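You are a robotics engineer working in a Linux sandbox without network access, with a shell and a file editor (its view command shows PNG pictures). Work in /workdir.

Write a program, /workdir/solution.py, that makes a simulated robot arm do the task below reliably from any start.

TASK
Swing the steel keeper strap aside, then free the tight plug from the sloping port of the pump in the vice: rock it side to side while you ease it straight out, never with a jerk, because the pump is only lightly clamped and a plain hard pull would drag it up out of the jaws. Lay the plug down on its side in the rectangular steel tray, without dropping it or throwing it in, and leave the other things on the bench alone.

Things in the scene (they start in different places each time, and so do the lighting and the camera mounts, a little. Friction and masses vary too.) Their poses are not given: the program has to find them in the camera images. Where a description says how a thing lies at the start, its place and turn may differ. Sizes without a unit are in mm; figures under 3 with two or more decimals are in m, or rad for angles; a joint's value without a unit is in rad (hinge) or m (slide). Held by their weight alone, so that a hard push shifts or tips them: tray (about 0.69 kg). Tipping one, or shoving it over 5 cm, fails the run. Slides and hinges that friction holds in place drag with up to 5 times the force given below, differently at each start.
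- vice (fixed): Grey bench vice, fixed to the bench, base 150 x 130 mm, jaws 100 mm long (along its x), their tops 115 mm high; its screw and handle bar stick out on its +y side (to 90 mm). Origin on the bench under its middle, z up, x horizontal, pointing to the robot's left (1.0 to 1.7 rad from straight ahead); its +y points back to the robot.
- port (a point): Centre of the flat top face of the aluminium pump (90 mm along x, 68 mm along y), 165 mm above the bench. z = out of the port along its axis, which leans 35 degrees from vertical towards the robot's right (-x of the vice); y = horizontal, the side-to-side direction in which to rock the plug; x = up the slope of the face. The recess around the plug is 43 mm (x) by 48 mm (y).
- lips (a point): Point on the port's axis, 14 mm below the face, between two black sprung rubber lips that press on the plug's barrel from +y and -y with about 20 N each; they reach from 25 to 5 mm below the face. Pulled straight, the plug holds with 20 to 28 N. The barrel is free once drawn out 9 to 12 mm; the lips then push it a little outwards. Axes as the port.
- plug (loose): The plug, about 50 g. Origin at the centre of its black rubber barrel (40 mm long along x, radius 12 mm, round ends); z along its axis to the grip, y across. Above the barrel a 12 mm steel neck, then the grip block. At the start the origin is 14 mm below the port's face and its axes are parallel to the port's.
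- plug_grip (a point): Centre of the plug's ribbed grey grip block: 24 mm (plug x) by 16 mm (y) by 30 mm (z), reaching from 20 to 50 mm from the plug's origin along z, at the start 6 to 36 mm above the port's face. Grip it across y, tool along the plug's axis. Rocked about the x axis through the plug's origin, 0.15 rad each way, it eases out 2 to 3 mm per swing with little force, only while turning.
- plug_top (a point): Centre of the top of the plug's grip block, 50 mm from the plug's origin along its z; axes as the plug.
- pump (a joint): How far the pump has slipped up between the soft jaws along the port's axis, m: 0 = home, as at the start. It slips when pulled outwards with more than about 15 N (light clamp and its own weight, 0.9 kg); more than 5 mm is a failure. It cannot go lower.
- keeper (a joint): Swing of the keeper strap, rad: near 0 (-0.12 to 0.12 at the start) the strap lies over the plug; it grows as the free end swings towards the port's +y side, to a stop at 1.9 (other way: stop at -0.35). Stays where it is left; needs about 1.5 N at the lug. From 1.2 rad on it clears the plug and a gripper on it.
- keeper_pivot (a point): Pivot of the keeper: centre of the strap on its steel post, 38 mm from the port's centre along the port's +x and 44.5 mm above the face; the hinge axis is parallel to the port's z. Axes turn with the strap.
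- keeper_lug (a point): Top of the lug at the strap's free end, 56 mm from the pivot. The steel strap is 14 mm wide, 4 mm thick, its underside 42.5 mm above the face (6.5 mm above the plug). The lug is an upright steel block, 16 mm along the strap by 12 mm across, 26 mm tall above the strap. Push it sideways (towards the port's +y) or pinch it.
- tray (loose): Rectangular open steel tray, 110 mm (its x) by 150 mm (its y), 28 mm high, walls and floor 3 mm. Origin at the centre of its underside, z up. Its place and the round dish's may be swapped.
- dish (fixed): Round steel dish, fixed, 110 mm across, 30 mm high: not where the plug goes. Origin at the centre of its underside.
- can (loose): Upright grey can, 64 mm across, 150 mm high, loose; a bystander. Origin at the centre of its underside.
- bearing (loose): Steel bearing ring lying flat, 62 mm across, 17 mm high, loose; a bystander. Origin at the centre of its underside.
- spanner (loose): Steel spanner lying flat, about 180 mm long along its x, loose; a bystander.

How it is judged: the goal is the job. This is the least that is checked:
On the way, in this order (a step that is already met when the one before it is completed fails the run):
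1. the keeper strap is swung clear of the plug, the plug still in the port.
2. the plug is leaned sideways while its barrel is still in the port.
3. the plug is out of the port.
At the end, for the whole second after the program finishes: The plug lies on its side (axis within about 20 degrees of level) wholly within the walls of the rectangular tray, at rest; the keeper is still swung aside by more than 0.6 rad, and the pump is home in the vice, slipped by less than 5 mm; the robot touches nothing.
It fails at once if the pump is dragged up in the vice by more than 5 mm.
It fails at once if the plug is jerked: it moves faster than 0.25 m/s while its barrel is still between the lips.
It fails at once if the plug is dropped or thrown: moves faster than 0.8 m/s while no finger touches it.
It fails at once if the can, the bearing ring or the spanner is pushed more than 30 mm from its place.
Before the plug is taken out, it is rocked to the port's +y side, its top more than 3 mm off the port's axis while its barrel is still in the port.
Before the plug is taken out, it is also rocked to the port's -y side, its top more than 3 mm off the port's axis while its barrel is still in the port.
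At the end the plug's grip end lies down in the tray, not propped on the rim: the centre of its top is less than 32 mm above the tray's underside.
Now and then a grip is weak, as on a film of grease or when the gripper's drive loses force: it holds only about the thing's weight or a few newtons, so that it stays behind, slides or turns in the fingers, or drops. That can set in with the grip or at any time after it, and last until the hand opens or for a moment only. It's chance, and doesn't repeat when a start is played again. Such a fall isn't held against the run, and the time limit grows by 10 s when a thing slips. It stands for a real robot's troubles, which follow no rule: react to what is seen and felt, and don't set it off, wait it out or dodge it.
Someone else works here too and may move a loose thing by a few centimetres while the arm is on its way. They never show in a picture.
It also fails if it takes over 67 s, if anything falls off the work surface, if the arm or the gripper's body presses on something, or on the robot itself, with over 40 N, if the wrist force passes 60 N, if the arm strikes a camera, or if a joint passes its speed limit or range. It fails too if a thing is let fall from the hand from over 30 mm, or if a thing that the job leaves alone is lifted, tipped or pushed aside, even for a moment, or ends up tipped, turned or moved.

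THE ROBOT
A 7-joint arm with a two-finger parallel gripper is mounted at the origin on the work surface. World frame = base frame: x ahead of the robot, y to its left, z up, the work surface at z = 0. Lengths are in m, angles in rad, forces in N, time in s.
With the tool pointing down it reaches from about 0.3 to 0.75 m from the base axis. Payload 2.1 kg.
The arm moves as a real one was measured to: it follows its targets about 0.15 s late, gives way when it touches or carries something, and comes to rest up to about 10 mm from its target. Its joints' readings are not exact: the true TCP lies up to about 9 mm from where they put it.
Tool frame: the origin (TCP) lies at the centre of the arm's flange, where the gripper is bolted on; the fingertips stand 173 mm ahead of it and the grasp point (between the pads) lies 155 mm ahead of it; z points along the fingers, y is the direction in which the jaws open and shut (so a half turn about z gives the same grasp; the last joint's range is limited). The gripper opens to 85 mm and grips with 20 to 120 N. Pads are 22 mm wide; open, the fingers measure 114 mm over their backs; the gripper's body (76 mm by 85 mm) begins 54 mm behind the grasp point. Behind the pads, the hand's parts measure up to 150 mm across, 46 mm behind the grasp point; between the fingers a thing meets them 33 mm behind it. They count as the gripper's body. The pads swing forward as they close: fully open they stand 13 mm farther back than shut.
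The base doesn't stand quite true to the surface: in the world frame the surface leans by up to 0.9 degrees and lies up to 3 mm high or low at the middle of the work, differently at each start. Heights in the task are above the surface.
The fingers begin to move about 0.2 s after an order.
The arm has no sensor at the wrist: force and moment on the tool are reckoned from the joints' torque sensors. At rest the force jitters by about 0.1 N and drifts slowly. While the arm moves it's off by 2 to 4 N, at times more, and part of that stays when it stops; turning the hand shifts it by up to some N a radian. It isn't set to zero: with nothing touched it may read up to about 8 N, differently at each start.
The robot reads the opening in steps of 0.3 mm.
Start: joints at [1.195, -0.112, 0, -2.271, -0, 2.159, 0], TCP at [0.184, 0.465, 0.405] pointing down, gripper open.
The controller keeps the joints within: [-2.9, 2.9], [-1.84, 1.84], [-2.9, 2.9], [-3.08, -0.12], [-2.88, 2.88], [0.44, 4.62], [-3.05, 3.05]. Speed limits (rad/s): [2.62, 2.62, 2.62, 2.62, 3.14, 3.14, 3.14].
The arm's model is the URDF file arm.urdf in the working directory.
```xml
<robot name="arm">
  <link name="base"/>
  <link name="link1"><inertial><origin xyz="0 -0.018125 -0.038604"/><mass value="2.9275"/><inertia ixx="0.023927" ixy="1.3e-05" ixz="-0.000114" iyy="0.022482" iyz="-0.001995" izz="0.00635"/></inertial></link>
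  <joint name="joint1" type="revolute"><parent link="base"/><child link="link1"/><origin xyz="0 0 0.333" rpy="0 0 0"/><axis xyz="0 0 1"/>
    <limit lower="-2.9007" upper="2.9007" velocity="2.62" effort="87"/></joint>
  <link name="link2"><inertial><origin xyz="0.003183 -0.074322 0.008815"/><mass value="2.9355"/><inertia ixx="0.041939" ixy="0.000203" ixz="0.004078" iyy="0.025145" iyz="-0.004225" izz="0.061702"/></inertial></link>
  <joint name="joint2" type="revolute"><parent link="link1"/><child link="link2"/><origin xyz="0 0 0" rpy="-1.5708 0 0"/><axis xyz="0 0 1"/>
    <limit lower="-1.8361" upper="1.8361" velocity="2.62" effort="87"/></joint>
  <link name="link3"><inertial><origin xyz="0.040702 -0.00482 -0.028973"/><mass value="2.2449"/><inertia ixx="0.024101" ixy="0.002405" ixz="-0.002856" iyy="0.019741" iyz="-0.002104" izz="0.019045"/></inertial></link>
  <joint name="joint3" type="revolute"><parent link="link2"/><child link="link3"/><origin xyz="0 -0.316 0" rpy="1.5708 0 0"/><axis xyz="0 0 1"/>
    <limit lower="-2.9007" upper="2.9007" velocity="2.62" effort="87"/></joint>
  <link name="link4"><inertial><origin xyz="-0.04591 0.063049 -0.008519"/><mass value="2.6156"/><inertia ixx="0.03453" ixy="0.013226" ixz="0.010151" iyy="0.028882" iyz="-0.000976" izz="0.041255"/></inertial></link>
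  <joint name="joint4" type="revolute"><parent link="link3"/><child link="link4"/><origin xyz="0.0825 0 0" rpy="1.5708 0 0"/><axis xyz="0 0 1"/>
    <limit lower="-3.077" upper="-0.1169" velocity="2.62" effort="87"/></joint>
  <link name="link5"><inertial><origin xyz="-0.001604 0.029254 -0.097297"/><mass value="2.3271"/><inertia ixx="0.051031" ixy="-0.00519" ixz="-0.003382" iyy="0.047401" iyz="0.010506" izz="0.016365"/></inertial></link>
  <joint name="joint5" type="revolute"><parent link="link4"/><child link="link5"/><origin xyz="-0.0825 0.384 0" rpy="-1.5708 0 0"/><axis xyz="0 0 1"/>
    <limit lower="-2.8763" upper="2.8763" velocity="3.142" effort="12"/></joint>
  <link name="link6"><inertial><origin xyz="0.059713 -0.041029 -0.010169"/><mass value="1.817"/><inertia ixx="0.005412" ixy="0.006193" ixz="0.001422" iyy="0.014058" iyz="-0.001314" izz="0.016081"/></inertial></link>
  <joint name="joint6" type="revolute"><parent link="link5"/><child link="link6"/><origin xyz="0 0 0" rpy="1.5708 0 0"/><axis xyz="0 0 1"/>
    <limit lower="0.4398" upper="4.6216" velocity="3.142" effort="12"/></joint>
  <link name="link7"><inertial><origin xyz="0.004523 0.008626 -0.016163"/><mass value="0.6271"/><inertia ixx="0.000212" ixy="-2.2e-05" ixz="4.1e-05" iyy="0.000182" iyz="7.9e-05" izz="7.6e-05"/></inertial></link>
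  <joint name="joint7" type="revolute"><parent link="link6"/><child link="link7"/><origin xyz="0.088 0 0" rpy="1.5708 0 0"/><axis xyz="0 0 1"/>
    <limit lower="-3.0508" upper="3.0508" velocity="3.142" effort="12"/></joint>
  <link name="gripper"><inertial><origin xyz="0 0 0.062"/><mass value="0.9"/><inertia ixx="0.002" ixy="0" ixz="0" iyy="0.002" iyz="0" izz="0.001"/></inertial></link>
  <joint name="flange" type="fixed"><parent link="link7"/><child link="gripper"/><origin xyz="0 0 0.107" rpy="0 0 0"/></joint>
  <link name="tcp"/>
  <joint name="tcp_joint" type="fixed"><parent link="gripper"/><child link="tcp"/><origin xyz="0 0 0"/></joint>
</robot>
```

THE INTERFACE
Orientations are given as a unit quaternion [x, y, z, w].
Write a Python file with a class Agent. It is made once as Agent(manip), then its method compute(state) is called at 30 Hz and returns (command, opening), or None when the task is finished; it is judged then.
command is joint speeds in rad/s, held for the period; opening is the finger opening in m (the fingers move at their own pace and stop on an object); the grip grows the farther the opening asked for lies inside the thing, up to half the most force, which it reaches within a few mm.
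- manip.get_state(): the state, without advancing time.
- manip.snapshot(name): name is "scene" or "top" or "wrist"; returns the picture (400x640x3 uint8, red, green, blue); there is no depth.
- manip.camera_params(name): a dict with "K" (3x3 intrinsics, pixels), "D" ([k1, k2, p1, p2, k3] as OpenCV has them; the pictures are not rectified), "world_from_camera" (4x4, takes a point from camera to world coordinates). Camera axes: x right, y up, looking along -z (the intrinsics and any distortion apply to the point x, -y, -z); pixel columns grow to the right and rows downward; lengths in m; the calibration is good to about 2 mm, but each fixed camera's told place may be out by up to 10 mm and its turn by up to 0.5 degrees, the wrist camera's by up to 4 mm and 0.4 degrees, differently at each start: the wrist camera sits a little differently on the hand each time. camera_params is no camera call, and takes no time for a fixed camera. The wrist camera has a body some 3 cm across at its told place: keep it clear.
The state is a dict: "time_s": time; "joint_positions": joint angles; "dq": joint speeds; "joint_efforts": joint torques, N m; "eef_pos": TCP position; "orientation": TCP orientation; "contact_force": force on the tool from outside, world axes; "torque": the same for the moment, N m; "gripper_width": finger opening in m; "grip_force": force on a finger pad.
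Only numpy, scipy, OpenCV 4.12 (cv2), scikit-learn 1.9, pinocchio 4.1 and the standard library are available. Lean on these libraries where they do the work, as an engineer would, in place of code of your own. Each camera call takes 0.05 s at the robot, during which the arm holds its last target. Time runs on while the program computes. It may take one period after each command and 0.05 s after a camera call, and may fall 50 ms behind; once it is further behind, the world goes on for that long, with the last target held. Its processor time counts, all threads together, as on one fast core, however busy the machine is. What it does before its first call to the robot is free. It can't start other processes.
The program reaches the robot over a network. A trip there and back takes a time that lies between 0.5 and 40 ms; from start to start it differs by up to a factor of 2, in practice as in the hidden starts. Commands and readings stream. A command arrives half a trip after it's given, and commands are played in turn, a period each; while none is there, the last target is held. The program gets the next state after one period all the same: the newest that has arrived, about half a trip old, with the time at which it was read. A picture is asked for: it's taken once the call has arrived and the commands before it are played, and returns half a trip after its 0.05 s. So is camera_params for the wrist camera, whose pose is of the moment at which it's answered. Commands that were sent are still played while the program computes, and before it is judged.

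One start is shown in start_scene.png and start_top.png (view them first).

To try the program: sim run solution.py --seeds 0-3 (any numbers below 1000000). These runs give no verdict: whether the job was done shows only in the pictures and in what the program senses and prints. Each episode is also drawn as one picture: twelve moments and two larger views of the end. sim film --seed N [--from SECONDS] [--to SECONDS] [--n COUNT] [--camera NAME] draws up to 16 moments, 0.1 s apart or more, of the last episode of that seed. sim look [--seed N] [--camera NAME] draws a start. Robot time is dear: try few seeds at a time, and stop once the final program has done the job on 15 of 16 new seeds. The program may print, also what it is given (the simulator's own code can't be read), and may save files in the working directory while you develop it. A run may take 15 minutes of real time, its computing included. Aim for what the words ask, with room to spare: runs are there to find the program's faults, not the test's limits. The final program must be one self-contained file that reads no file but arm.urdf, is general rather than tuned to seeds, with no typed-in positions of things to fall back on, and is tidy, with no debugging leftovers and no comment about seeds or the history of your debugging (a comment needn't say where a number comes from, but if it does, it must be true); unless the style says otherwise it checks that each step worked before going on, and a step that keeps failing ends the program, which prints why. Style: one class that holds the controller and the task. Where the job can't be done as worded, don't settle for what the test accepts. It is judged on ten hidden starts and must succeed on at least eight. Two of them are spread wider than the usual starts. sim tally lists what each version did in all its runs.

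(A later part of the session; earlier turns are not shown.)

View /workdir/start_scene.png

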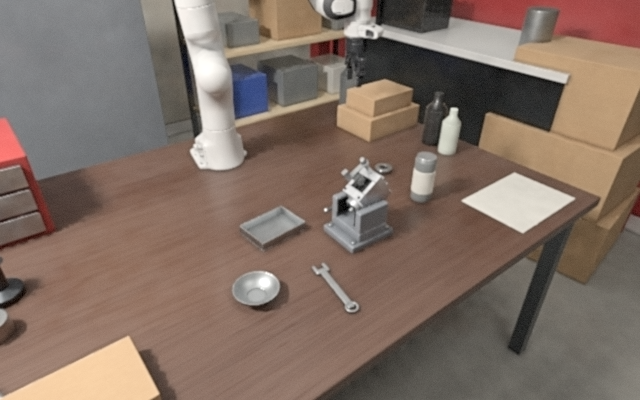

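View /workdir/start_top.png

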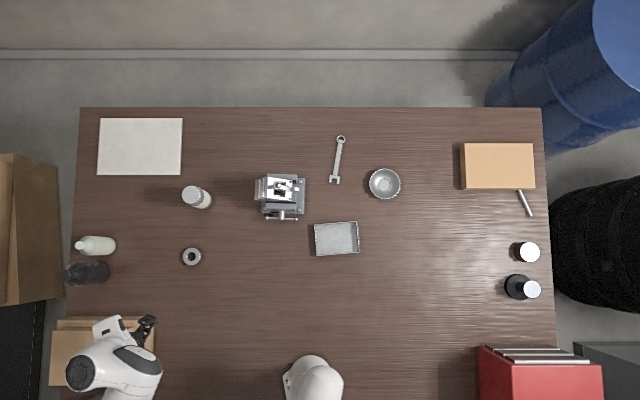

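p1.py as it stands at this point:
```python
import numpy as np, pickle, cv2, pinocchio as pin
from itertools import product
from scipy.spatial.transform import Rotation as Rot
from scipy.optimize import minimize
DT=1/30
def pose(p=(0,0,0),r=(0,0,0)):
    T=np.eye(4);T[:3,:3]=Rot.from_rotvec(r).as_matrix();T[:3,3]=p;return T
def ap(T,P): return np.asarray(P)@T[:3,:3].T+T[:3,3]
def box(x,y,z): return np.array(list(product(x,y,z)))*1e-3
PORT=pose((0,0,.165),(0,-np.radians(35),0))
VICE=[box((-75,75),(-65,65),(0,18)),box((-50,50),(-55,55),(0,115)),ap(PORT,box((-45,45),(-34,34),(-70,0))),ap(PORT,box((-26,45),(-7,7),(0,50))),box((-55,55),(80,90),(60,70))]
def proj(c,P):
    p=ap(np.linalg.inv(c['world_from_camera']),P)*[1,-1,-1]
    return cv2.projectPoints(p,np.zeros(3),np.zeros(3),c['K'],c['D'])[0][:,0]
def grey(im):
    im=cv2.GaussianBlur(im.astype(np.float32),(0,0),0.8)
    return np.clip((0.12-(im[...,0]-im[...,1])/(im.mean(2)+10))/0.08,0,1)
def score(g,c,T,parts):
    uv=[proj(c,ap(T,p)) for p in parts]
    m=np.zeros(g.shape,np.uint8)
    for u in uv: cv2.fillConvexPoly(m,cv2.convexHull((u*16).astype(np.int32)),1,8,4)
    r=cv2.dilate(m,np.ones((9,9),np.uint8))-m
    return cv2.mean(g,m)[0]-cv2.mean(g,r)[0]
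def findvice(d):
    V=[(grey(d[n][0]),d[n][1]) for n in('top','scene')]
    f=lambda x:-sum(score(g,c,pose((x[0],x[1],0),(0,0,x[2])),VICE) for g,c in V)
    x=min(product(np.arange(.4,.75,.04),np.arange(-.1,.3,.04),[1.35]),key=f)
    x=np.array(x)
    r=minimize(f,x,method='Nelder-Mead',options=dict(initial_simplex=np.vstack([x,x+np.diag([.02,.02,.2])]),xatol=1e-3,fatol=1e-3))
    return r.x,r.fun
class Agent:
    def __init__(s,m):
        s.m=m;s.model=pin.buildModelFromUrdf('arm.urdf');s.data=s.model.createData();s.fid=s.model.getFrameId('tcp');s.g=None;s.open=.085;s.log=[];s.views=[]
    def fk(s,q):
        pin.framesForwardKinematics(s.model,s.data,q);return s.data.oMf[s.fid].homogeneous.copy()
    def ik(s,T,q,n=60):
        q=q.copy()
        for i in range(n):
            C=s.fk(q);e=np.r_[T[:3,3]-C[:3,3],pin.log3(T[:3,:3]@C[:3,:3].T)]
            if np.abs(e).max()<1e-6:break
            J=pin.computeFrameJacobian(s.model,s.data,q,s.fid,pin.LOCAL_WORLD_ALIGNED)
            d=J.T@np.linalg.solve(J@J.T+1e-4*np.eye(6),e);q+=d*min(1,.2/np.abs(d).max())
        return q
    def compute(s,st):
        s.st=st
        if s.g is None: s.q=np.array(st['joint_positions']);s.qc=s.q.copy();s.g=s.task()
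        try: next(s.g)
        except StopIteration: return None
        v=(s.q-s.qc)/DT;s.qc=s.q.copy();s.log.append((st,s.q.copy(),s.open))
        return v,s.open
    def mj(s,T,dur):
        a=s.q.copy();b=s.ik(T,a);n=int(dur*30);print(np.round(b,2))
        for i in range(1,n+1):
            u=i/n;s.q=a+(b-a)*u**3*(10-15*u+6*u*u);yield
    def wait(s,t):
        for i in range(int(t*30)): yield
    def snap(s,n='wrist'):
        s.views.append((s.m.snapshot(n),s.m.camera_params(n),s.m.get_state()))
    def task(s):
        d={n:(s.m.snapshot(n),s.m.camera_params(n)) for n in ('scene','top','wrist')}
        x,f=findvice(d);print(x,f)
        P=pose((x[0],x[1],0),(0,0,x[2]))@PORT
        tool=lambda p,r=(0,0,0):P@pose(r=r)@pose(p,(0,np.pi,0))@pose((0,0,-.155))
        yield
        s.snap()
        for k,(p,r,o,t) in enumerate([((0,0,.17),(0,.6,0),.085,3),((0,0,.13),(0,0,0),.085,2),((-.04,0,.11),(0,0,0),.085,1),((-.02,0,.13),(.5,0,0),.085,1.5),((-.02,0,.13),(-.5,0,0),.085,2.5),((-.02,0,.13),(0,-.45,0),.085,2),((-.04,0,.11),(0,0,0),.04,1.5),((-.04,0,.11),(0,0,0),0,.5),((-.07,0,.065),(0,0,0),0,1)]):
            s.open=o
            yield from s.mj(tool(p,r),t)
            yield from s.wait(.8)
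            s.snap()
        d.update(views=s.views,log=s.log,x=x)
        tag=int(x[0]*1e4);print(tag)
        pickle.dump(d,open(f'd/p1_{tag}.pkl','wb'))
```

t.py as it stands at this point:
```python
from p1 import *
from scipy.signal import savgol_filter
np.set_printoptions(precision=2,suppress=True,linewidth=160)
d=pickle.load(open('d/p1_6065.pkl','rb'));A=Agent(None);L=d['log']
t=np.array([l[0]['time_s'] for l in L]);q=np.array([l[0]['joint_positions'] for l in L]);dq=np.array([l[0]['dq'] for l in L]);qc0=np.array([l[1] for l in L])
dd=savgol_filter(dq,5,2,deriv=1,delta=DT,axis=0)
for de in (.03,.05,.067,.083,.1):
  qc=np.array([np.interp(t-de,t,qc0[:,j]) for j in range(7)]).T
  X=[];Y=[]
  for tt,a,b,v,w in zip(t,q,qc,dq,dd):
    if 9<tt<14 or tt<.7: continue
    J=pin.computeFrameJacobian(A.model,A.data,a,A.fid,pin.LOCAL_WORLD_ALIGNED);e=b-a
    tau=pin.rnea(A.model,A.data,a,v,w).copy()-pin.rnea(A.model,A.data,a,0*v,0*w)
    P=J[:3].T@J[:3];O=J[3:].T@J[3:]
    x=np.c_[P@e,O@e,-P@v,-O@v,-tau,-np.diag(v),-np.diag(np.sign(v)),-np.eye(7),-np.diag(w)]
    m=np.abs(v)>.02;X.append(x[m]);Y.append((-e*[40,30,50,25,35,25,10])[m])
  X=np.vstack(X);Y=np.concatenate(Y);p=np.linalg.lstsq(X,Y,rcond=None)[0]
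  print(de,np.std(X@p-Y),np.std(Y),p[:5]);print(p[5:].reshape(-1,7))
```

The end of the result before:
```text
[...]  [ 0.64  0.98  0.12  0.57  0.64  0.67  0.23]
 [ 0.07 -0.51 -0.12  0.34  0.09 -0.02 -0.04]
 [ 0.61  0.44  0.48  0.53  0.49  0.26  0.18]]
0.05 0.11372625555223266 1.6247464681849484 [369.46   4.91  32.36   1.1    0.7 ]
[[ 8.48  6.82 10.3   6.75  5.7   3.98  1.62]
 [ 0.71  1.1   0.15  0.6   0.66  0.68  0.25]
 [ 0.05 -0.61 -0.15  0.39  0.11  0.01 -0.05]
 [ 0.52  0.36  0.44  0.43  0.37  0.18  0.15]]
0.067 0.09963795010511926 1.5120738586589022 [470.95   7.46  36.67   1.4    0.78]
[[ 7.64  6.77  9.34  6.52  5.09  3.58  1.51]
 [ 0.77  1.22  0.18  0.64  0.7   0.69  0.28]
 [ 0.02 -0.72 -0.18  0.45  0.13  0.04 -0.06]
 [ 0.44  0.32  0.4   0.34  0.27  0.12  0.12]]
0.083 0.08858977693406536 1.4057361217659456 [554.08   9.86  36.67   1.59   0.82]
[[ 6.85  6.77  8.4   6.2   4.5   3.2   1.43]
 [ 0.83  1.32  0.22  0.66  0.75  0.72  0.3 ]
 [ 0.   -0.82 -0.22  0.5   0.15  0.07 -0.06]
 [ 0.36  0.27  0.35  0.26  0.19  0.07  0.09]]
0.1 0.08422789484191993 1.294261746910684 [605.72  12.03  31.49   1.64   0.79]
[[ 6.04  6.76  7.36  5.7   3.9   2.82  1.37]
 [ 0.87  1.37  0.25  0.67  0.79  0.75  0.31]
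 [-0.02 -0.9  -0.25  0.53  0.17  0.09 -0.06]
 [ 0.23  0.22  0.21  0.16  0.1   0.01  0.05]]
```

```bash
cd /workdir; cat > a_head.py <<'E'
"""Swing the keeper aside, rock the plug out of the pump and lay it in the tray.

The fixed cameras give rough places; box models fitted to the edges in wrist
pictures give exact ones. The task is a generator that yields once per period.
Poses are 4x4 matrices, and "hand" is the tool frame moved to the grasp point.
"""
from collections import deque
from itertools import combinations, product

import cv2
import numpy as np
import pinocchio as pin
from scipy.ndimage import map_coordinates, maximum_filter
from scipy.optimize import least_squares, minimize
from scipy.spatial.transform import Rotation


def shift(x=0.0, y=0.0, z=0.0):
    pose = np.eye(4)
    pose[:3, 3] = x, y, z
    return pose


def turn(x=0.0, y=0.0, z=0.0):
    pose = np.eye(4)
    pose[:3, :3] = pin.exp3(np.array([x, y, z], float))
    return pose


def apply(pose, points):
    return np.asarray(points) @ pose[:3, :3].T + pose[:3, 3]


def box(x, y, z):
    """The map from the cube [-1, 1]^3 to a box with these bounds in mm."""
    bounds = np.array([x, y, z]) / 1000
    return shift(*bounds.mean(1)) @ np.diag([*np.ptp(bounds, axis=1) / 2, 1])


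def ease(u):
    u = np.clip(u, 0, 1)
    return u ** 3 * (10 - 15 * u + 6 * u * u)


inv, norm = np.linalg.inv, np.linalg.norm

DT = 1 / 30
CUBE = np.array(list(product((-1.0, 1.0), repeat=3)))
CUBE_EDGES = np.array([(a, b) for a, b in combinations(CUBE, 2) if (a != b).sum() == 1])

# The arm as a spring and damper with dry friction in its joints.
JOINT_STIFFNESS = np.diag([40, 30, 50, 25, 35, 25, 10])
TOOL_STIFFNESS = np.diag([650] * 3 + [13] * 3)
JOINT_DAMPING = np.diag([6.0, 6.8, 7.4, 5.7, 3.9, 2.8, 1.4])
TOOL_DAMPING = np.diag([31] * 3 + [1.6] * 3)
JOINT_FRICTION = np.array([0.87, 1.2, 0.4, 0.67, 0.79, 0.75, 0.31])
DELAY_PERIODS = 3
POSTURE = np.array([0, 0.2, 0, -1.9, 0, 2.3, 0])
POSTURE_WEIGHT = np.array([0.3, 1, 1.2, 1, 0.6, 0.6, 0.3])
GRASP_POINT = shift(z=0.155)

# Shapes, each in its own frame. PORT is given in the vice's frame, PIVOT in the port's.
PORT = shift(z=0.165) @ turn(y=-np.radians(35))
PIVOT = shift(0.038, 0, 0.0445)
LUG_RADIUS = 0.056
SEAT_DEPTH = 0.014
VICE = np.array([
    box((-75, 75), (-65, 65), (0, 18)),
    box((-50, 50), (40, 58), (18, 114)),
    box((-50, 50), (-58, -40), (18, 114)),
    box((-50, 50), (82, 91), (44, 53)),
    PORT @ box((21.5, 45), (-34, 34), (-70, 0)),
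    PORT @ box((-45, -21.5), (-34, 34), (-70, 0)),
    PORT @ box((-21.5, 21.5), (24, 34), (-70, 0)),
    PORT @ box((-21.5, 21.5), (-34, -24), (-70, 0)),
])
POST = np.array([box((-6, 6), (-6, 6), (-44, 18)), box((-10, 10), (-10, 10), (-2, 3))])
KEEPER = np.array([box((-64, 0), (-7, 7), (-2, 2)), box((-64, -48), (-6, 6), (2, 28))])
GRIP_BLOCK = np.array([box((-12, 12), (-8, 8), (20, 50))])
BARREL = np.array([box((-20, 20), (-12, 12), (-12, 12))])
TRAY = np.array([
    box((-55, -52), (-75, 75), (2, 28)), box((52, 55), (-75, 75), (2, 28)),
    box((-55, 55), (-75, -72), (2, 28)), box((-55, 55), (72, 75), (2, 28)),
])
TRAY_SOLID = np.array([box((-55, 55), (-75, 75), (0, 28))])
NOTHING = np.empty((0, 4, 4))

E
cat > c_vision.py <<'E'
    # ------------------------------------------------------------------ vision

    def look(self, name="wrist"):
        """Take a picture; return it with its calibration and the hand's parts that hide things."""
        image = self.manip.snapshot(name).astype(np.float32)
        view = dict(self.manip.camera_params(name))
        smooth = cv2.GaussianBlur(image, (0, 0), 0.8)
        view["light"] = smooth.mean(2)
        view["red"] = (smooth[..., 0] - smooth[..., 1]) / (view["light"] + 10)
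        view["grey"] = np.clip((0.12 - view["red"]) / 0.08, 0, 1)
        gap = 500 * self.state["gripper_width"]
        view["hand"] = self.hand() @ np.array([
            box((-15, 15), (gap - 2, gap + 16), (-20, 21)),
            box((-15, 15), (-gap - 16, 2 - gap), (-20, 21)),
            box((-23, 23), (-75, 75), (-60, -16)),
        ])
        return view

    @staticmethod
    def project(view, points):
        local = apply(inv(view["world_from_camera"]), points).reshape(-1, 3) * [1, -1, -1]
        return cv2.projectPoints(local, np.zeros(3), np.zeros(3), view["K"], view["D"])[0][:, 0]

    @staticmethod
    def back_project(view, pixels, height):
        """Where the rays through these pixels meet the level plane at this height."""
        flat = cv2.undistortPoints(np.array(pixels, float).reshape(-1, 1, 2), view["K"], view["D"])[:, 0]
        camera = view["world_from_camera"]
        rays = (np.c_[flat, np.ones(len(flat))] * [1, -1, -1]) @ camera[:3, :3].T
        return camera[:3, 3] + rays * (height - camera[2, 3]) / rays[:, 2:]

    def outline_score(self, view, channel, solids):
        """How much higher a channel is inside the outline of convex solids than around it."""
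        outlines = [self.project(view, points) for points in solids]
        pixels = np.vstack(outlines)
        left, top = np.maximum(pixels.min(0) - 6, 0).astype(int)
        right, bottom = np.maximum(pixels.max(0) + 7, 0).astype(int)
        patch = view[channel][top:bottom, left:right]
        if min(patch.shape) < 8:
            return 0.0
        inside = np.zeros(patch.shape, np.uint8)
        for outline in outlines:
            hull = cv2.convexHull(((outline - (left, top)) * 16).astype(np.int32))
            cv2.fillConvexPoly(inside, hull, 1, shift=4)
        around = cv2.dilate(inside, np.ones((9, 9), np.uint8)) - inside
        return cv2.mean(patch, inside)[0] - cv2.mean(patch, around)[0]

    def find_on_bench(self, views, shape, yaws):
        """Rough pose and score of a grey shape on the wooden bench; views[0] proposes places."""
        depth = cv2.distanceTransform((views[0]["grey"] > 0.5).astype(np.uint8), cv2.DIST_L2, 5)
        depth = cv2.GaussianBlur(depth, (0, 0), 3)
        peaks = np.argwhere((depth == maximum_filter(depth, 15)) & (depth > 5))[:, ::-1]
        places = self.back_project(views[0], peaks, shape[:, 2, 3].mean()) if len(peaks) else []
        starts = [(x, y, yaw) for x, y, _ in places for yaw in yaws if x > 0.2 and np.hypot(x, y) < 0.9]
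        if not starts:
            return None, 0.0

        def cost(p):
            solids = [apply(part, CUBE) for part in shift(p[0], p[1]) @ turn(z=p[2]) @ shape]
            return -np.mean([self.outline_score(view, "grey", solids) for view in views])

        steps = np.vstack([np.zeros(3), np.diag([0.015, 0.015, 0.2])])
        fits = [minimize(cost, start, method="Nelder-Mead",
                         options=dict(initial_simplex=start + steps, xatol=2e-3, fatol=2e-3))
                for start in sorted(starts, key=cost)[:5]]
        best = min(fits, key=lambda fit: fit.fun)
        return shift(*best.x[:2]) @ turn(z=best.x[2]), -best.fun

    def visible_edges(self, view, boxes, hiding=NOTHING, spacing=0.004):
        """Points on the edges of boxes that the camera can see, and the edges' directions."""
        ends = np.vstack([apply(part, CUBE_EDGES) for part in boxes])
        spans = ends[:, 1] - ends[:, 0]
        counts = (norm(spans, axis=1) / spacing).astype(int)
        shares = np.concatenate([(np.arange(n) + 0.5) / max(n, 1) for n in counts])
        spans = np.repeat(spans, counts, 0)
        points = np.repeat(ends[:, 0], counts, 0) + shares[:, None] * spans
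        pixels = self.project(view, points)
        seen = ((pixels > 3) & (pixels < np.array(view["light"].shape[::-1]) - 4)).all(1)
        for to_cube in inv(np.vstack([boxes, hiding, view["hand"]])):
            start = apply(to_cube, points)
            ray = apply(to_cube, view["world_from_camera"][:3, 3]) - start + 1e-12
            near, far = np.sort([(-0.99 - start) / ray, (0.99 - start) / ray], axis=0)
            seen &= np.maximum(near.max(1), 0) > far.min(1)
        return points[seen], spans[seen] / norm(spans[seen], axis=1, keepdims=True)

    def edge_pixels(self, view, points, directions):
        """Pixels of edge points and the edges' unit normals in the picture."""
        pixels = self.project(view, points)
        along = self.project(view, points + 1e-3 * directions) - pixels
        return pixels, along[:, ::-1] * [1, -1] / (norm(along, axis=1, keepdims=True) + 1e-9)

    @staticmethod
    def edge_strength(view, pixels, normals, blur=0.5):
        """From 1 at a clear edge with the given normal to -1 at one across it."""
        if ("edges", blur) not in view:
            slopes = [cv2.Sobel(c, -1, 1, 0) / 8 + 1j * cv2.Sobel(c, -1, 0, 1) / 8
                      for c in (np.log(view["light"] + 30), 2 * view["red"])]
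            power = sum(abs(s) ** 2 for s in slopes)
            field = sum(s * s for s in slopes) / (power + 0.04 * np.sqrt(power) + 4e-4)
            view["edges", blur] = [cv2.GaussianBlur(np.ascontiguousarray(f), (0, 0), blur)
                                   for f in (field.real, field.imag)]
        cos2, sin2 = (map_coordinates(f, [pixels[..., 1], pixels[..., 0]], order=1) for f in view["edges", blur])
        nx, ny = normals.T
        return cos2 * (nx * nx - ny * ny) + sin2 * 2 * nx * ny

    def edge_score(self, view, boxes, hiding=NOTHING, blur=1.0):
        """Mean strength of the picture's edges along the visible edges of boxes."""
        points, directions = self.visible_edges(view, boxes, hiding, 0.002)
        if len(points) < 10:
            return 0.0
        return self.edge_strength(view, *self.edge_pixels(view, points, directions), blur).mean()

    def fit_edges(self, view, guess, shape, hiding, reach, yaws):
        """Pose and score of a shape standing on the bench within reach pixels of a guess."""
        points, directions = self.visible_edges(view, guess @ shape, guess @ hiding, 0.008)
        if len(points) < 20:
            return guess, 0.0
        offsets = np.array(list(product(range(-reach, reach + 1, 3), repeat=2)))
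        trials = []
        for yaw in yaws:
            motion = guess @ turn(z=yaw) @ inv(guess)
            pixels, normals = self.edge_pixels(view, apply(motion, points), directions @ motion[:3, :3].T)
            scores = self.edge_strength(view, pixels + offsets[:, None], normals, 2.0).mean(1)
            trials.append((scores.max(), yaw, scores.argmax()))
        _, yaw, best = max(trials)
        middle = points.mean(0)
        moved = self.back_project(view, self.project(view, middle) + offsets[best], middle[2])[0]
        start = shift(*(moved - middle)) @ guess @ turn(z=yaw)

        def posed(p):
            return start @ shift(*p[:3]) @ turn(*p[3:])

        spread = np.array([0.02, 0.02, 0.004, 0.008, 0.008, 0.1])
        change = np.zeros(6)
        for window in (6, 4, 3, 2, 2):
            pose = posed(change)
            points, directions = self.visible_edges(view, pose @ shape, pose @ hiding)
            if len(points) < 40:
                return guess, 0.0
            pixels, normals = self.edge_pixels(view, points, directions)
            steps = np.linspace(-window, window, 25)[:, None]
            strength = self.edge_strength(view, pixels + steps[..., None] * normals, normals)
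            strength *= np.exp(-0.5 * (steps / (1.3 * window)) ** 2)
            found, weight = pixels + steps[strength.argmax(0)] * normals, strength.max(0).clip(0)
            local = apply(inv(pose), points)

            def misfit(p):
                across = ((self.project(view, apply(posed(p), local)) - found) * normals).sum(1)
                return np.r_[weight * across, p / spread]

            change = least_squares(misfit, change, x_scale=spread, loss="soft_l1",
                                   f_scale=window / 5, max_nfev=5).x
        pose = posed(change)
        return pose, self.edge_score(view, pose @ shape, pose @ hiding)

    def fit_vice(self, view, guess, keeper_angle):
        """The vice's pose, the fit's score and the keeper's angle as seen in a wrist picture."""
        plug = PORT @ shift(z=-SEAT_DEPTH) @ GRIP_BLOCK
        fittings = np.vstack([PORT @ PIVOT @ POST, plug, [PORT @ box((-22, 22), (-24, 24), (-70, -5))]])
        hiding = np.vstack([fittings, PORT @ PIVOT @ turn(z=-keeper_angle) @ KEEPER])
        vice, score = self.fit_edges(view, guess, VICE, hiding, 45, (-0.1, -0.05, 0, 0.05, 0.1))
        angle = max(np.arange(-0.35, 1.92, 0.025), key=lambda a: self.edge_score(
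            view, vice @ PORT @ PIVOT @ turn(z=-a) @ KEEPER, vice @ PORT @ PIVOT @ POST))
        return vice, score, angle

E
cat > b_ctrl.py <<'E'

class Agent:
    def __init__(self, manip):
        self.manip = manip
        self.model = pin.buildModelFromUrdf("arm.urdf")
        self.data = self.model.createData()
        self.tcp = self.model.getFrameId("tcp")
        self.limits = self.model.lowerPositionLimit + 0.1, self.model.upperPositionLimit - 0.1
        self.state = manip.get_state()
        self.wanted = np.array(self.state["joint_positions"], float)  # where the joints should be
        self.sent = self.wanted.copy()  # the arm's own target: the sum of all commands
        self.history = deque([self.wanted] * (DELAY_PERIODS + 1), DELAY_PERIODS + 1)
        self.trim = np.zeros(7)
        self.lead = np.zeros(7)
        self.yielding = False  # leave position errors alone, so that the arm gives way
        self.forces = deque(maxlen=5)
        self.opening = 0.085
        self.vice = self.tray = None
        self.steps = self.task()

    # -------------------------------------------------------------- controller

    def compute(self, state):
        self.state = state
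        self.forces.append(state["contact_force"])
        try:
            next(self.steps)
        except StopIteration:
            return None
        except RuntimeError as reason:
            print(f"Giving up at {state['time_s']:.1f} s: {reason}")
            return None
        return self.servo(), self.opening

    def servo(self):
        """Joint speeds that make the soft arm follow self.wanted despite damping and friction."""
        speed = (self.wanted - self.history[-1]) / DT
        self.history.append(self.wanted)
        error = np.zeros(7) if self.yielding else self.history[0] - self.state["joint_positions"]
        self.trim = np.clip(self.trim + 2.0 * DT * error / (1 + (norm(speed) / 0.8) ** 2), -0.1, 0.1)
        jacobian = self.jacobian(self.wanted)
        stiffness = JOINT_STIFFNESS + jacobian.T @ TOOL_STIFFNESS @ jacobian
        drag = (JOINT_DAMPING + jacobian.T @ TOOL_DAMPING @ jacobian) @ speed
        drag += 0.8 * JOINT_FRICTION * np.tanh((speed + 3 * error) / 0.02)
        self.lead += 0.7 * (np.linalg.solve(stiffness, drag) - self.lead)
        most = 0.8 * self.model.velocityLimit
        command = np.clip((self.wanted + self.trim + self.lead - self.sent) / DT, -most, most)
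        self.sent += command * DT
        return command

    def jacobian(self, joints):
        return pin.computeFrameJacobian(self.model, self.data, joints, self.tcp, pin.LOCAL_WORLD_ALIGNED)

    def hand(self, joints=None):
        """The hand's pose for these joint angles, or as it is now."""
        joints = self.state["joint_positions"] if joints is None else joints
        pin.framesForwardKinematics(self.model, self.data, np.asarray(joints, float))
        return self.data.oMf[self.tcp].homogeneous @ GRASP_POINT

    def tool_error(self, goal, joints):
        goal, tool = goal @ inv(GRASP_POINT), self.hand(joints) @ inv(GRASP_POINT)
        return np.r_[goal[:3, 3] - tool[:3, 3], pin.log3(goal[:3, :3] @ tool[:3, :3].T)]

    def force(self):
        return np.mean(self.forces, axis=0)

    def solve(self, goal):
        """Comfortable joint angles for a hand pose, or None if it is out of reach."""
        start = POSTURE.copy()
        start[0] = np.arctan2(goal[1, 3], goal[0, 3])
        twist = start[0] - np.arctan2(goal[0, 1], -goal[1, 1])
        start[6] = np.clip((twist + np.pi) % (2 * np.pi) - np.pi, -2.7, 2.7)
        fit = least_squares(lambda q: np.r_[self.tool_error(goal, q), 0.005 * POSTURE_WEIGHT * (q - POSTURE)],
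                            start, bounds=self.limits, ftol=1e-4, max_nfev=60)
        elbow_bent = fit.x[3] < -0.75
        return fit.x if norm(fit.fun[:6]) < 0.002 and elbow_bent else None

    def aim(self, goal):
        """Set self.wanted for a hand pose that is close to the present one."""
        joints = self.wanted
        for _ in range(3):
            jacobian = self.jacobian(joints)
            step = np.linalg.solve(jacobian @ jacobian.T + 1e-4 * np.eye(6), self.tool_error(goal, joints))
            joints = np.clip(joints + jacobian.T @ step, *self.limits)
        if norm(self.tool_error(goal, joints)) > 0.02:
            raise RuntimeError("the path leaves the arm's reach")
        self.wanted = joints

    def wait(self, seconds):
        for _ in range(round(seconds / DT)):
            yield

    def settle(self, longest=1.0):
        """Wait until the hand is at rest where it should be."""
        yield from self.wait(0.2)
        for _ in self.wait(longest - 0.2):
            miss = norm(self.hand()[:3, 3] - self.hand(self.wanted)[:3, 3])
            if (miss < 0.0012 or self.yielding) and norm(self.state["dq"]) < 0.02:
                return
            yield

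    def follow(self, path, seconds, limit=np.inf):
        """Move along path(0..1); stop and return False if the force changes by more than limit."""
        before = self.force()
        for u in np.linspace(0, 1, round(seconds / DT) + 1)[1:]:
            if norm(self.force() - before) > limit:
                return False
            self.aim(path(ease(u)))
            yield
        return True

    def move(self, goal, speed=0.12, limit=np.inf):
        """Move the hand in a straight line at this mean speed, guarded as in follow."""
        start = self.hand(self.wanted)
        travel, twist = goal[:3, 3] - start[:3, 3], pin.log3(start[:3, :3].T @ goal[:3, :3])
        seconds = max(norm(travel) / speed, norm(twist) / 0.7, 0.3) + 0.2
        return (yield from self.follow(lambda u: shift(*(u * travel)) @ start @ turn(*(u * twist)), seconds, limit))

    def travel(self, goal):
        """Move through free space, in joint space, to a comfortable posture at the goal."""
        start, end = self.wanted, self.solve(goal)
        if end is None:
            raise RuntimeError(f"the place {goal[:3, 3].round(2)} is out of reach")
        distance = norm(goal[:3, 3] - self.hand(start)[:3, 3])
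        seconds = max(abs(end - start).max() / 0.8, distance / 0.28) + 0.5
        for u in np.linspace(0, 1, round(seconds / DT) + 1)[1:]:
            self.wanted = start + ease(u) * (end - start)
            yield

E
cat > off.py <<'E'
import pickle,numpy as np,cv2,time
np.set_printoptions(precision=3,suppress=True,linewidth=170)
class M:
    def __init__(s,st): s.st=st
    def get_state(s): return s.st
    def snapshot(s,n): return s.im
    def camera_params(s,n): return s.c
def mk(A,im,c,st=None):
    A.manip.im=im;A.manip.c=c
    if st is not None: A.state=st
    return A.look()
def draw(A,v,im,boxes,hid=None,z=3,size=(260,260),ctr=None):
    p,_=A.visible_edges(v,boxes,np.empty((0,4,4)) if hid is None else hid,.003)
    u=A.project(v,p) if len(p) else np.array([[320,200.]]);b=cv2.resize(im,None,fx=z,fy=z,interpolation=cv2.INTER_CUBIC)
    for x in (u+.5)*z-.5: cv2.circle(b,tuple(np.round(x).astype(int)),1,(0,255,0),-1)
    c=(u.min(0)+u.max(0))/2 if ctr is None else np.array(ctr)
    return cv2.getRectSubPix(b,(size[0]*z,size[1]*z),tuple(map(float,np.round(c*z))))
def grid(o,n,fn='m.png'):
    o=list(o)+[o[0]*0]*(-len(o)%n)
    cv2.imwrite(fn,np.vstack([np.hstack(o[i:i+n]) for i in range(0,len(o),n)])[...,::-1])
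E
(cat a_head.py b_ctrl.py c_vision.py; echo "    def task(self): yield") > core.py
cat > t.py <<'E'
from core import *
from off import *
o=[]
for f in (6065,5735,5633):
    d=pickle.load(open(f'd/p1_{f}.pkl','rb'));A=Agent(M(d['log'][0][0]))
    t=time.process_time();V=[mk(A,*d[n]) for n in('top','scene')]
    v,s=A.find_on_bench(V,VICE,(1.0,1.35,1.7));tr,s2=A.find_on_bench(V,TRAY_SOLID,np.arange(-1.5,1.6,.5));print(v[:2,3],s,tr[:2,3],s2,time.process_time()-t)
    for k in (2,3,4,5,6,7):
        t=time.process_time();w=mk(A,*d['views'][k]);p,s,a=A.fit_vice(w,v,0)
        print(k,(p@PORT)[:3,3]*1e3,pin.rpy.matrixToRpy(p[:3,:3]),round(s,2),round(a,3),time.process_time()-t)
        if k in(3,5):o.append(draw(A,w,d['views'][k][0],np.vstack([p@VICE,p@PORT@PIVOT@turn(z=-a)@KEEPER]),size=(220,220)))
grid(o,3)
E
python t.py
```

View /workdir/m.png

```text
[0.607 0.225] 0.8022643389602422 [ 0.515 -0.381] 0.7527100616393729 0.332738059
2 [619.825 202.83  165.3  ] [-0.009  0.034  1.636] 0.44 -0.1 0.233241598
3 [619.546 202.595 163.802] [-0.006  0.014  1.633] 0.45 -0.125 0.240417353
4 [619.007 206.017 163.757] [ 0.007 -0.018  1.631] 0.34 -0.1 0.2482471949999998
5 [616.687 202.182 167.885] [-0.017 -0.006  1.668] 0.37 -0.075 0.2446977450000003
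6 [618.299 204.47  158.428] [-0.006 -0.001  1.631] 0.49 -0.125 0.2179935340000001
7 [619.862 203.    163.417] [-0.003 -0.01   1.648] 0.44 -0.1 0.2251397869999998
[0.572 0.064] 0.6787392546935422 [ 0.583 -0.354] 0.6367503708558688 0.3353685390000001
2 [570.389  56.816 168.908] [-0.01  -0.005  0.991] 0.41 0.025 0.26965534400000024
3 [570.288  55.746 170.845] [-0.008 -0.005  0.993] 0.39 0.05 0.2756359330000002
4 [570.916  56.244 168.445] [ 0.001 -0.001  0.992] 0.38 0.125 0.2770746270000002
5 [569.953  58.965 171.085] [-0.009 -0.014  0.997] 0.47 0.025 0.23058683899999988
6 [568.471  55.882 164.942] [-0.005 -0.013  0.99 ] 0.38 0.025 0.27814311699999994
7 [570.079  56.339 170.298] [-0.009 -0.008  0.992] 0.37 0.05 0.2575525980000002
[0.564 0.092] 0.7827270329721079 [ 0.541 -0.114] 0.7489162752741342 0.29184183200000025
2 [557.177  84.231 163.785] [-0.012  0.002  1.042] 0.43 -0.075 0.26081475099999984
3 [557.174  83.535 164.342] [-0.01   0.001  1.043] 0.42 -0.075 0.2490732360000001
4 [557.202  82.928 164.688] [-0.     0.003  1.045] 0.4 -0.025 0.26146548000000003
5 [557.095  85.738 166.775] [-0.01  -0.015  1.036] 0.43 -0.1 0.24335649400000037
6 [554.569  79.494 163.382] [0.003 0.038 1.047] 0.37 -0.075 0.270483574
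7 [557.035  83.943 165.498] [-0.008 -0.003  1.043] 0.38 -0.075 0.25742657899999966
```

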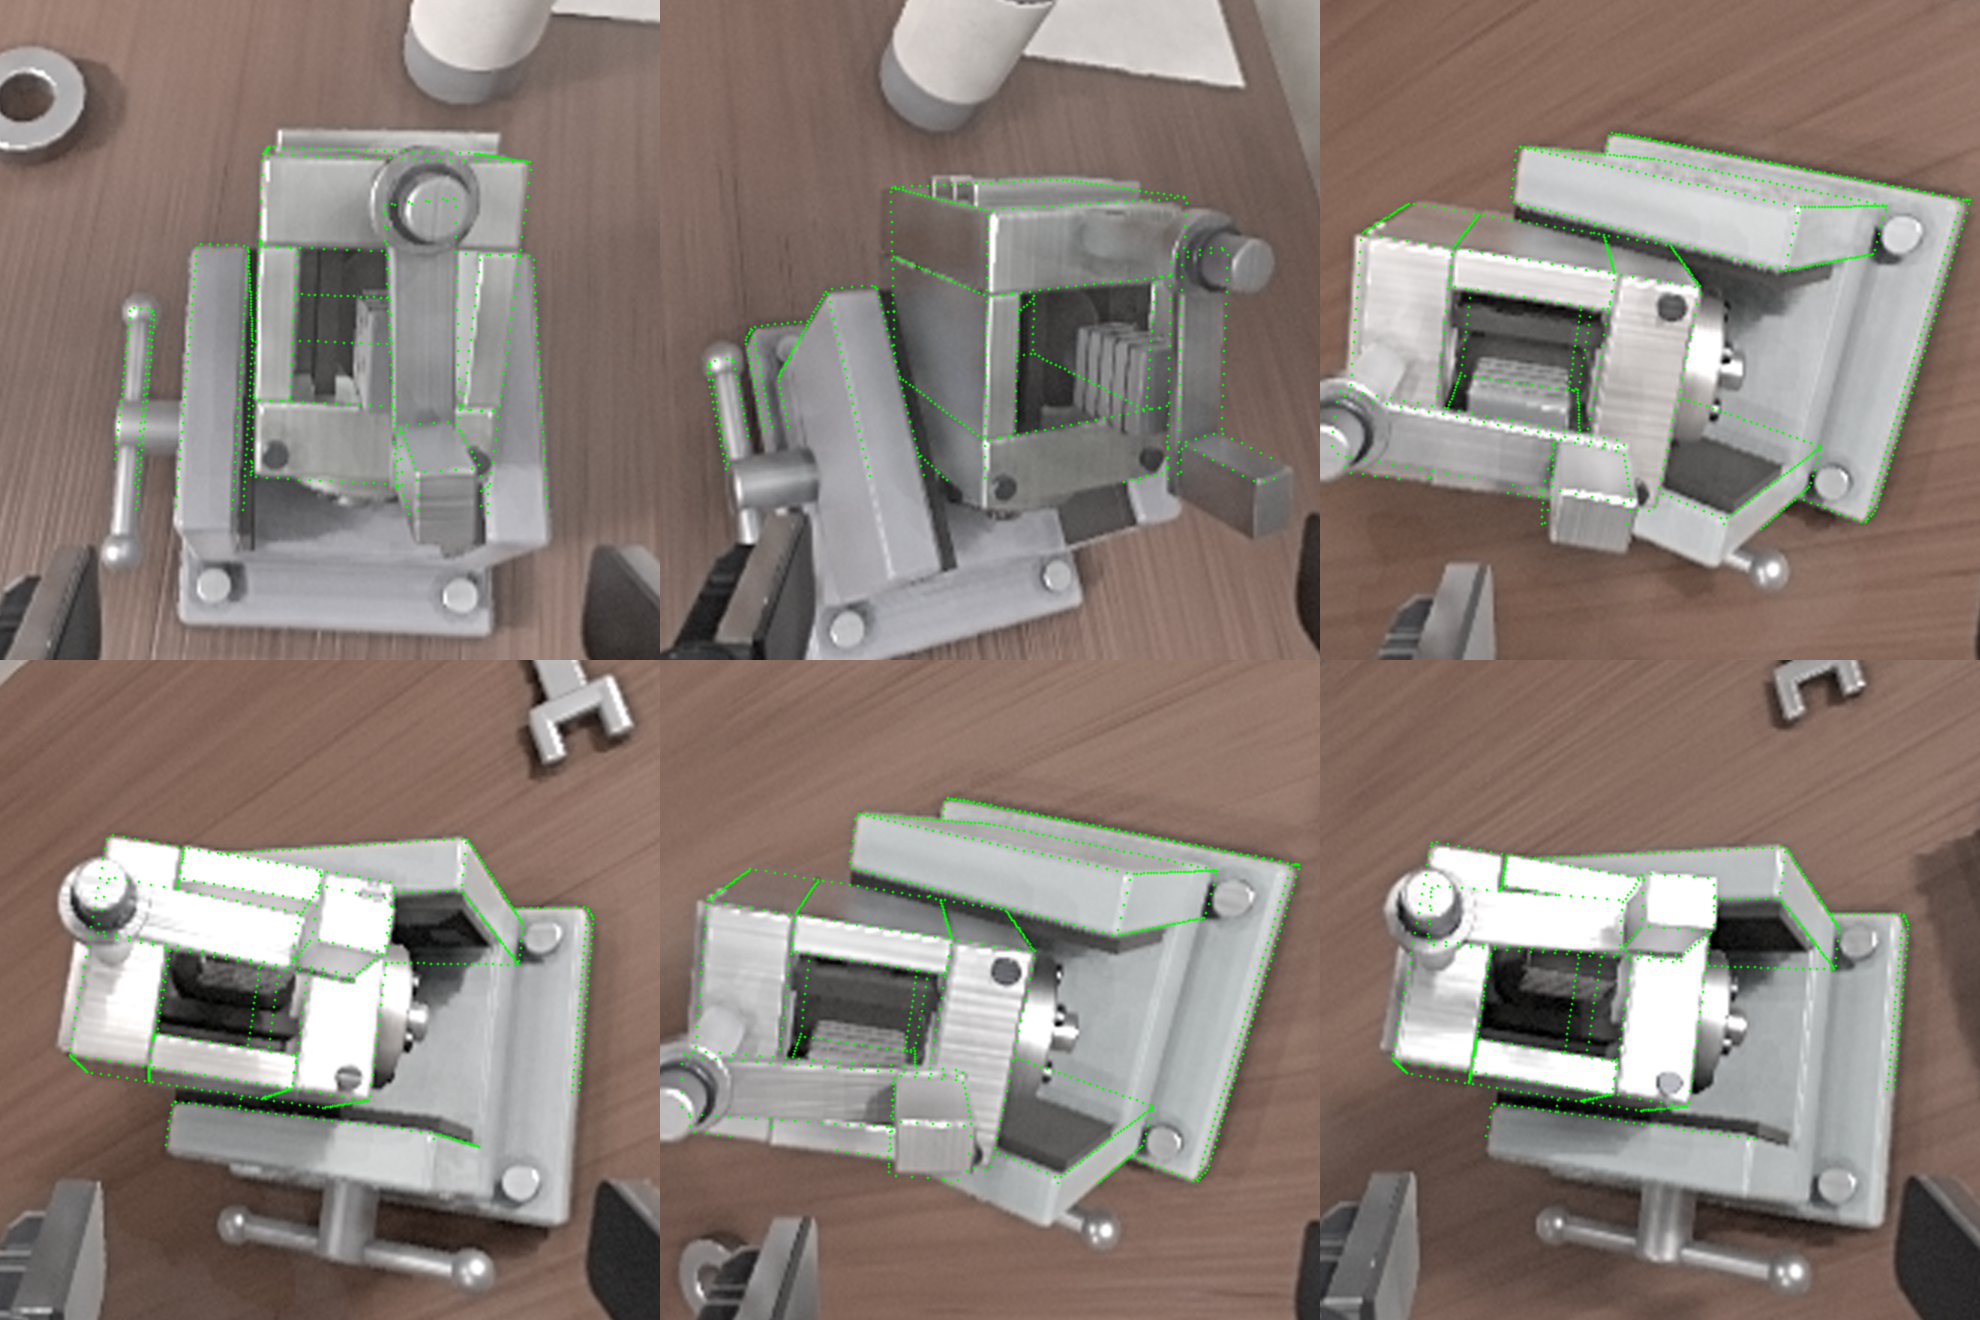

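```bash
cd /workdir; python - <<'E'
s=open('c_vision.py').read()
s=s.replace("box((-23, 23), (-75, 75), (-60, -16))","box((-21, 21), (-75, 75), (-70, -35))").replace("(-20, 21))","(-35, tip))").replace("(-15, 15)","(-14, 14)")
s=s.replace("""        view["hand"] =""","""        tip = 19 - 13 * (gap / 42.5) ** 2
        view["hand"] =""")
open('c_vision.py','w').write(s)
E
cat > d_task.py <<'E'
    # -------------------------------------------------------------------- task

    def task(self):
        views = [self.look("top"), self.look("scene")]
        self.vice, score = self.find_on_bench(views, VICE, (1.0, 1.35, 1.7))
        self.tray, score2 = self.find_on_bench(views, TRAY_SOLID, np.arange(-1.5, 1.6, 0.5))
        self.say('coarse',self.vice[:2,3],score,self.tray[:2,3],score2)
        yield
        yield from self.swing_keeper()
        yield from self.free_plug()
        yield from self.lay()

    def pusher(self, angle, gap, height):
        return (self.vice @ PORT @ PIVOT @ turn(z=-angle) @ shift(-LUG_RADIUS, -0.017 - gap, 0.025 + height)
                @ turn(z=np.pi / 2) @ turn(y=np.pi))

    def see(self, angle):
        yield from self.settle()
        self.vice, score, angle = self.fit_vice(self.look(), self.vice, angle)
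        self.say('vice',(self.vice@PORT)[:3,3]*1e3,score,angle)
        yield
        return angle

    def swing_keeper(self):
        self.opening = 0.004
        yield from self.travel(self.pusher(0, 0.02, 0.06))
        angle = yield from self.see(0)
        yield from self.move(self.pusher(angle, 0.01, 0.035))
        ok = yield from self.move(self.pusher(angle, 0.01, 0), 0.06, 12)
        ok2 = yield from self.follow(lambda u: self.pusher(angle + u * (1.7 - angle), 0.01 * max(0, 1 - 10 * u), 0), 3.0, 25)
        self.say(ok,ok2)
        yield from self.settle(0.6)
        yield from self.move(self.hand(self.wanted) @ shift(0.008, 0, -0.035))

    def free_plug(self):
        self.opening = 0.04
        yield from self.move(self.vice @ PORT @ shift(-0.035, 0, 0.095) @ turn(y=np.pi))
        yield from self.see(1.7)
        seat = self.vice @ PORT @ shift(z=-SEAT_DEPTH)
        hold = shift(z=0.040) @ turn(y=np.pi)
        yield from self.move(seat @ shift(z=0.04) @ hold)
        yield from self.settle(.5)
        self.look()
        ok = yield from self.move(seat @ hold, 0.05, 12)
        yield from self.settle()
        self.look()
        yield from self.wait(.2)
        zero = self.force()
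        self.yielding = True
        self.opening = 0.008
        yield from self.wait(.8)
        self.say('grip',ok,self.state['gripper_width'],self.state['grip_force'],(self.force()-zero)@seat[:3,:3])
        self.look()
        out = lambda: (inv(seat) @ self.hand() @ inv(hold))[2, 3]
        start, draw = out(), 0.0
        for i in range(450):
            t = i * DT
            pull = (zero - self.force()) @ seat[:3, 2]
            draw += DT * np.clip(0.002 * (7 - pull), -0.02, 0.005)
            draw = min(draw, out() - start + 0.011)
            lean = 0.16 * ease(t / 0.4) * np.sin(2 * np.pi * t / 2.0)
            self.aim(seat @ shift(z=draw) @ turn(x=lean) @ hold)
            yield
            if i % 30 == 0 and out() - start > 0.016:
                break
        self.say('rocked',t,draw)
        yield from self.wait(.3)
        self.look()
        ok = yield from self.move(seat @ shift(z=0.09) @ hold, 0.06, 10)
        self.yielding = False
        self.say(ok)
        self.look()
        self.seat=seat

    def lay(self):
        hold = shift(z=0.040) @ turn(y=np.pi)
        if self.tray[1, 1] < 0:
            self.tray = self.tray @ turn(z=np.pi)
        def at(heading, ahead, height, pitch):
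            return self.tray @ turn(z=np.pi / 2 + heading) @ shift(ahead, 0, height) @ turn(y=np.pi / 2 + pitch)
        heading = next(h for h in (0, -.3, -.6, -.9) if self.solve(at(h, -0.02, 0.1, 0.75)) is not None)
        yield from self.travel(at(heading, -0.1, 0.27, 1.2))
        yield from self.settle()
        self.tray, score = self.fit_edges(self.look(), self.tray, TRAY, NOTHING, 60, np.arange(-.3,.31,.06))
        self.say('tray',heading,self.tray[:3,3],score)
        yield
        a=np.radians(45)
        yield from self.travel(at(heading, 0, 0.10, a))
        yield from self.settle()
        tr, score = self.fit_edges(self.look(), self.tray, TRAY, NOTHING, 12, [0])
        self.say('tray',tr[:3,3],score)
        yield from self.wait(.2)
        yield from self.move(at(heading, 0, 0.062, a))
        yield from self.settle()
        zero=self.force()
        ok=yield from self.move(at(heading, 0, 0.035, a),.012,6)
        self.say('touch',ok,(inv(self.tray)@self.hand())[:3,3],self.force()-zero)
        self.yielding=True
        w=self.state['gripper_width']
        for i in range(120):
            self.opening=w-.004+i*.006/120
            if i%15==0: self.look()
            yield
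        self.opening=.035
        yield from self.wait(.8)
        self.yielding=False
        yield from self.move(at(heading, -.01, 0.1, a))
        yield from self.travel(at(heading, -0.08, 0.16, 1.3))
        yield from self.settle()
        self.look();self.look('top');self.look('scene')
E
cat > dev_tail.py <<'E'

import pickle,traceback
np.set_printoptions(precision=3,suppress=True,linewidth=170)
Base=Agent
class Agent(Base):
    def __init__(s,m): s.L=[];s.V=[];s.S=[];super().__init__(m)
    def say(s,*a): print('%.1f'%s.state['time_s'],*[round(float(x),3) if isinstance(x,(float,np.floating)) else x for x in a])
    def look(s,name='wrist'):
        m=s.manip;o={}
        class W:
            def snapshot(_,n): o['im']=m.snapshot(n);return o['im']
            def camera_params(_,n): o['c']=m.camera_params(n);return o['c']
        s.manip=W();v=super().look(name);s.manip=m
        s.V.append(dict(name=name,im=o['im'],c=o['c'],st=s.state,vice=s.vice,tray=s.tray,who=[f.name for f in traceback.extract_stack()[-4:-1]]));return v
    def compute(s,st):
        try: r=super().compute(st)
        except Exception: print(traceback.format_exc());r=None
        s.L.append((st,s.wanted.copy(),s.sent.copy(),s.opening))
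        if r is None or (st['time_s']>65 and len(s.L)%45==0):
            tag=abs(hash(tuple(np.round(np.array(s.V[0]['c']['world_from_camera'])[:3,3],5))))%100000
            pickle.dump(dict(L=s.L,V=s.V,vice=s.vice,tray=s.tray),open(f'd/r_{tag}.pkl','wb'));print('tag',tag)
        return r
E
cat > mk.sh <<'E'
cat a_head.py b_ctrl.py c_vision.py d_task.py > core.py; cat core.py dev_tail.py > dev.py
E
sh mk.sh; cat > t.py <<'E'
from core import *
from off import *
d=pickle.load(open('d/p1_6065.pkl','rb'));A=Agent(M(d['log'][0][0]))
for x,y,w in product((.42,.57,.72),(0,.28),(.95,1.75)):
    A.vice=shift(x,y)@turn(z=w);t=time.time();q=A.solve(A.pusher(0,.02,.06));t=time.time()-t
    if q is None: print(x,y,w,None);continue
    A.wanted=q;Q=[]
    try:
        list(A.move(A.pusher(0,0,0)))if 0 else None
        A.forces.append(np.zeros(3));list(A.move(A.pusher(0,0,0)));list(A.follow(lambda u:A.pusher(1.7*u,0,0),3))
        for l in (-.16,.16): list(A.move(A.vice@PORT@turn(x=l)@shift(z=.04)@turn(y=np.pi)));Q.append(A.wanted)
        list(A.move(A.vice@PORT@shift(z=.12)@turn(y=np.pi)))
    except RuntimeError as e: print(e)
    print(x,y,w,q.round(2),*[k.round(2) for k in Q],round(t,3))
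for x,y in product((.38,.52,.66),(0,-.2,-.4)):
    for h in (0,-.6):
        print(x,y,h,A.solve(shift(x,y,.06)@turn(z=np.pi/2+h)@turn(y=np.pi*.75)))
E
python t.py
```

```text
0.42 0 0.95 [-0.45 -0.44 -0.07 -2.65  0.71  2.15 -0.31] [-0.49 -0.52  0.33 -2.89  1.22  2.48  1.1 ] [-0.6  -0.27  0.26 -2.64  0.88  2.16  1.2 ] 0.005
0.42 0 1.75 [-0.4   0.05 -0.02 -2.07  0.5   1.73 -0.78] [-0.42 -0.15  0.07 -2.51  0.71  2.05  0.65] [-0.39  0.07  0.1  -2.23  0.45  1.81  0.83] 0.006
0.42 0.28 0.95 [ 0.39 -0.56 -0.01 -2.84  0.78  2.69  0.36] [ 0.46 -0.21  0.34 -2.72  1.43  3.15  1.62] [ 0.33 -0.22  0.17 -2.66  1.18  2.67  1.62] 0.007
0.42 0.28 1.75 [ 0.16 -0.07 -0.   -2.27  0.71  2.06 -0.41] [ 0.19 -0.16  0.2  -2.57  1.04  2.45  1.02] [ 0.14  0.05  0.16 -2.28  0.72  2.09  1.19] 0.007
0.57 0 0.95 [-0.34 -0.03 -0.03 -2.25  0.77  2.22 -0.23] [-0.25 -0.03  0.16 -2.46  1.1   2.66  1.21] [-0.33  0.13  0.08 -2.2   0.81  2.22  1.36] 0.005
0.57 0 1.75 [-0.39  0.48  0.07 -1.48  0.5   1.63 -0.62] [-0.24  0.23 -0.03 -2.03  0.71  2.03  0.77] [-0.21  0.47 -0.03 -1.64  0.49  1.67  0.94] 0.009
0.57 0.28 0.95 [ 0.26 -0.1   0.   -2.38  0.84  2.63  0.2 ] [ 0.36  0.1   0.18 -2.37  1.02  3.06  1.78] [ 0.24  0.15  0.1  -2.22  0.97  2.58  1.68] 0.006
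0.57 0.28 1.75 [ 0.04  0.36  0.08 -1.7   0.63  1.94 -0.33] [ 0.22  0.22  0.05 -2.1   0.87  2.36  1.09] [ 0.19  0.45  0.02 -1.71  0.64  1.91  1.25] 0.01
0.72 0 0.95 [-0.34  0.37  0.06 -1.72  0.7   2.19 -0.05] [-0.1   0.35  0.01 -1.96  0.91  2.61  1.42] [-0.19  0.53 -0.02 -1.61  0.75  2.1   1.53] 0.01
0.72 0 1.75 None
0.72 0.28 0.95 [ 0.12  0.31  0.07 -1.86  0.7   2.51  0.29] [ 0.46  0.44 -0.09 -1.89  0.8   2.86  1.92] [ 0.27  0.54 -0.04 -1.65  0.83  2.38  1.82] 0.005
0.72 0.28 1.75 None
0.38 0 0 [-0.368  0.203  0.007 -2.551  0.924  2.167  0.442]
0.38 0 -0.6 [-0.288  0.05  -0.011 -2.793  1.559  2.399  0.43 ]
0.38 -0.2 0 [-0.771  0.425  0.01  -2.169  0.574  1.93   0.417]
0.38 -0.2 -0.6 [-0.804  0.26  -0.006 -2.464  1.025  2.197  0.511]
0.38 -0.4 0 [-1.023  0.811  0.037 -1.474  0.373  1.592  0.439]
0.38 -0.4 -0.6 [-1.112  0.6    0.042 -1.879  0.718  1.949  0.64 ]
0.52 0 0 [-0.34   0.464  0.062 -2.126  0.876  2.11   0.637]
0.52 0 -0.6 [-0.237  0.305  0.036 -2.405  1.492  2.439  0.633]
0.52 -0.2 0 [-0.672  0.669  0.064 -1.752  0.604  1.85   0.615]
0.52 -0.2 -0.6 [-0.668  0.466  0.052 -2.133  1.059  2.228  0.712]
0.52 -0.4 0 [-0.904  1.198  0.108 -0.788  0.404  1.378  0.691]
0.52 -0.4 -0.6 [-0.967  0.797  0.093 -1.548  0.742  1.953  0.85 ]
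0.66 0 0 [-0.33   0.784  0.117 -1.58   0.759  2.003  0.875]
0.66 0 -0.6 [-0.245  0.577  0.099 -1.966  1.293  2.466  0.909]
0.66 -0.2 0 [-0.595  1.058  0.123 -1.07   0.561  1.669  0.87 ]
0.66 -0.2 -0.6 [-0.593  0.732  0.113 -1.69   0.962  2.228  0.971]
0.66 -0.4 0 None
0.66 -0.4 -0.6 [-0.84   1.171  0.152 -0.902  0.659  1.844  1.143]
```

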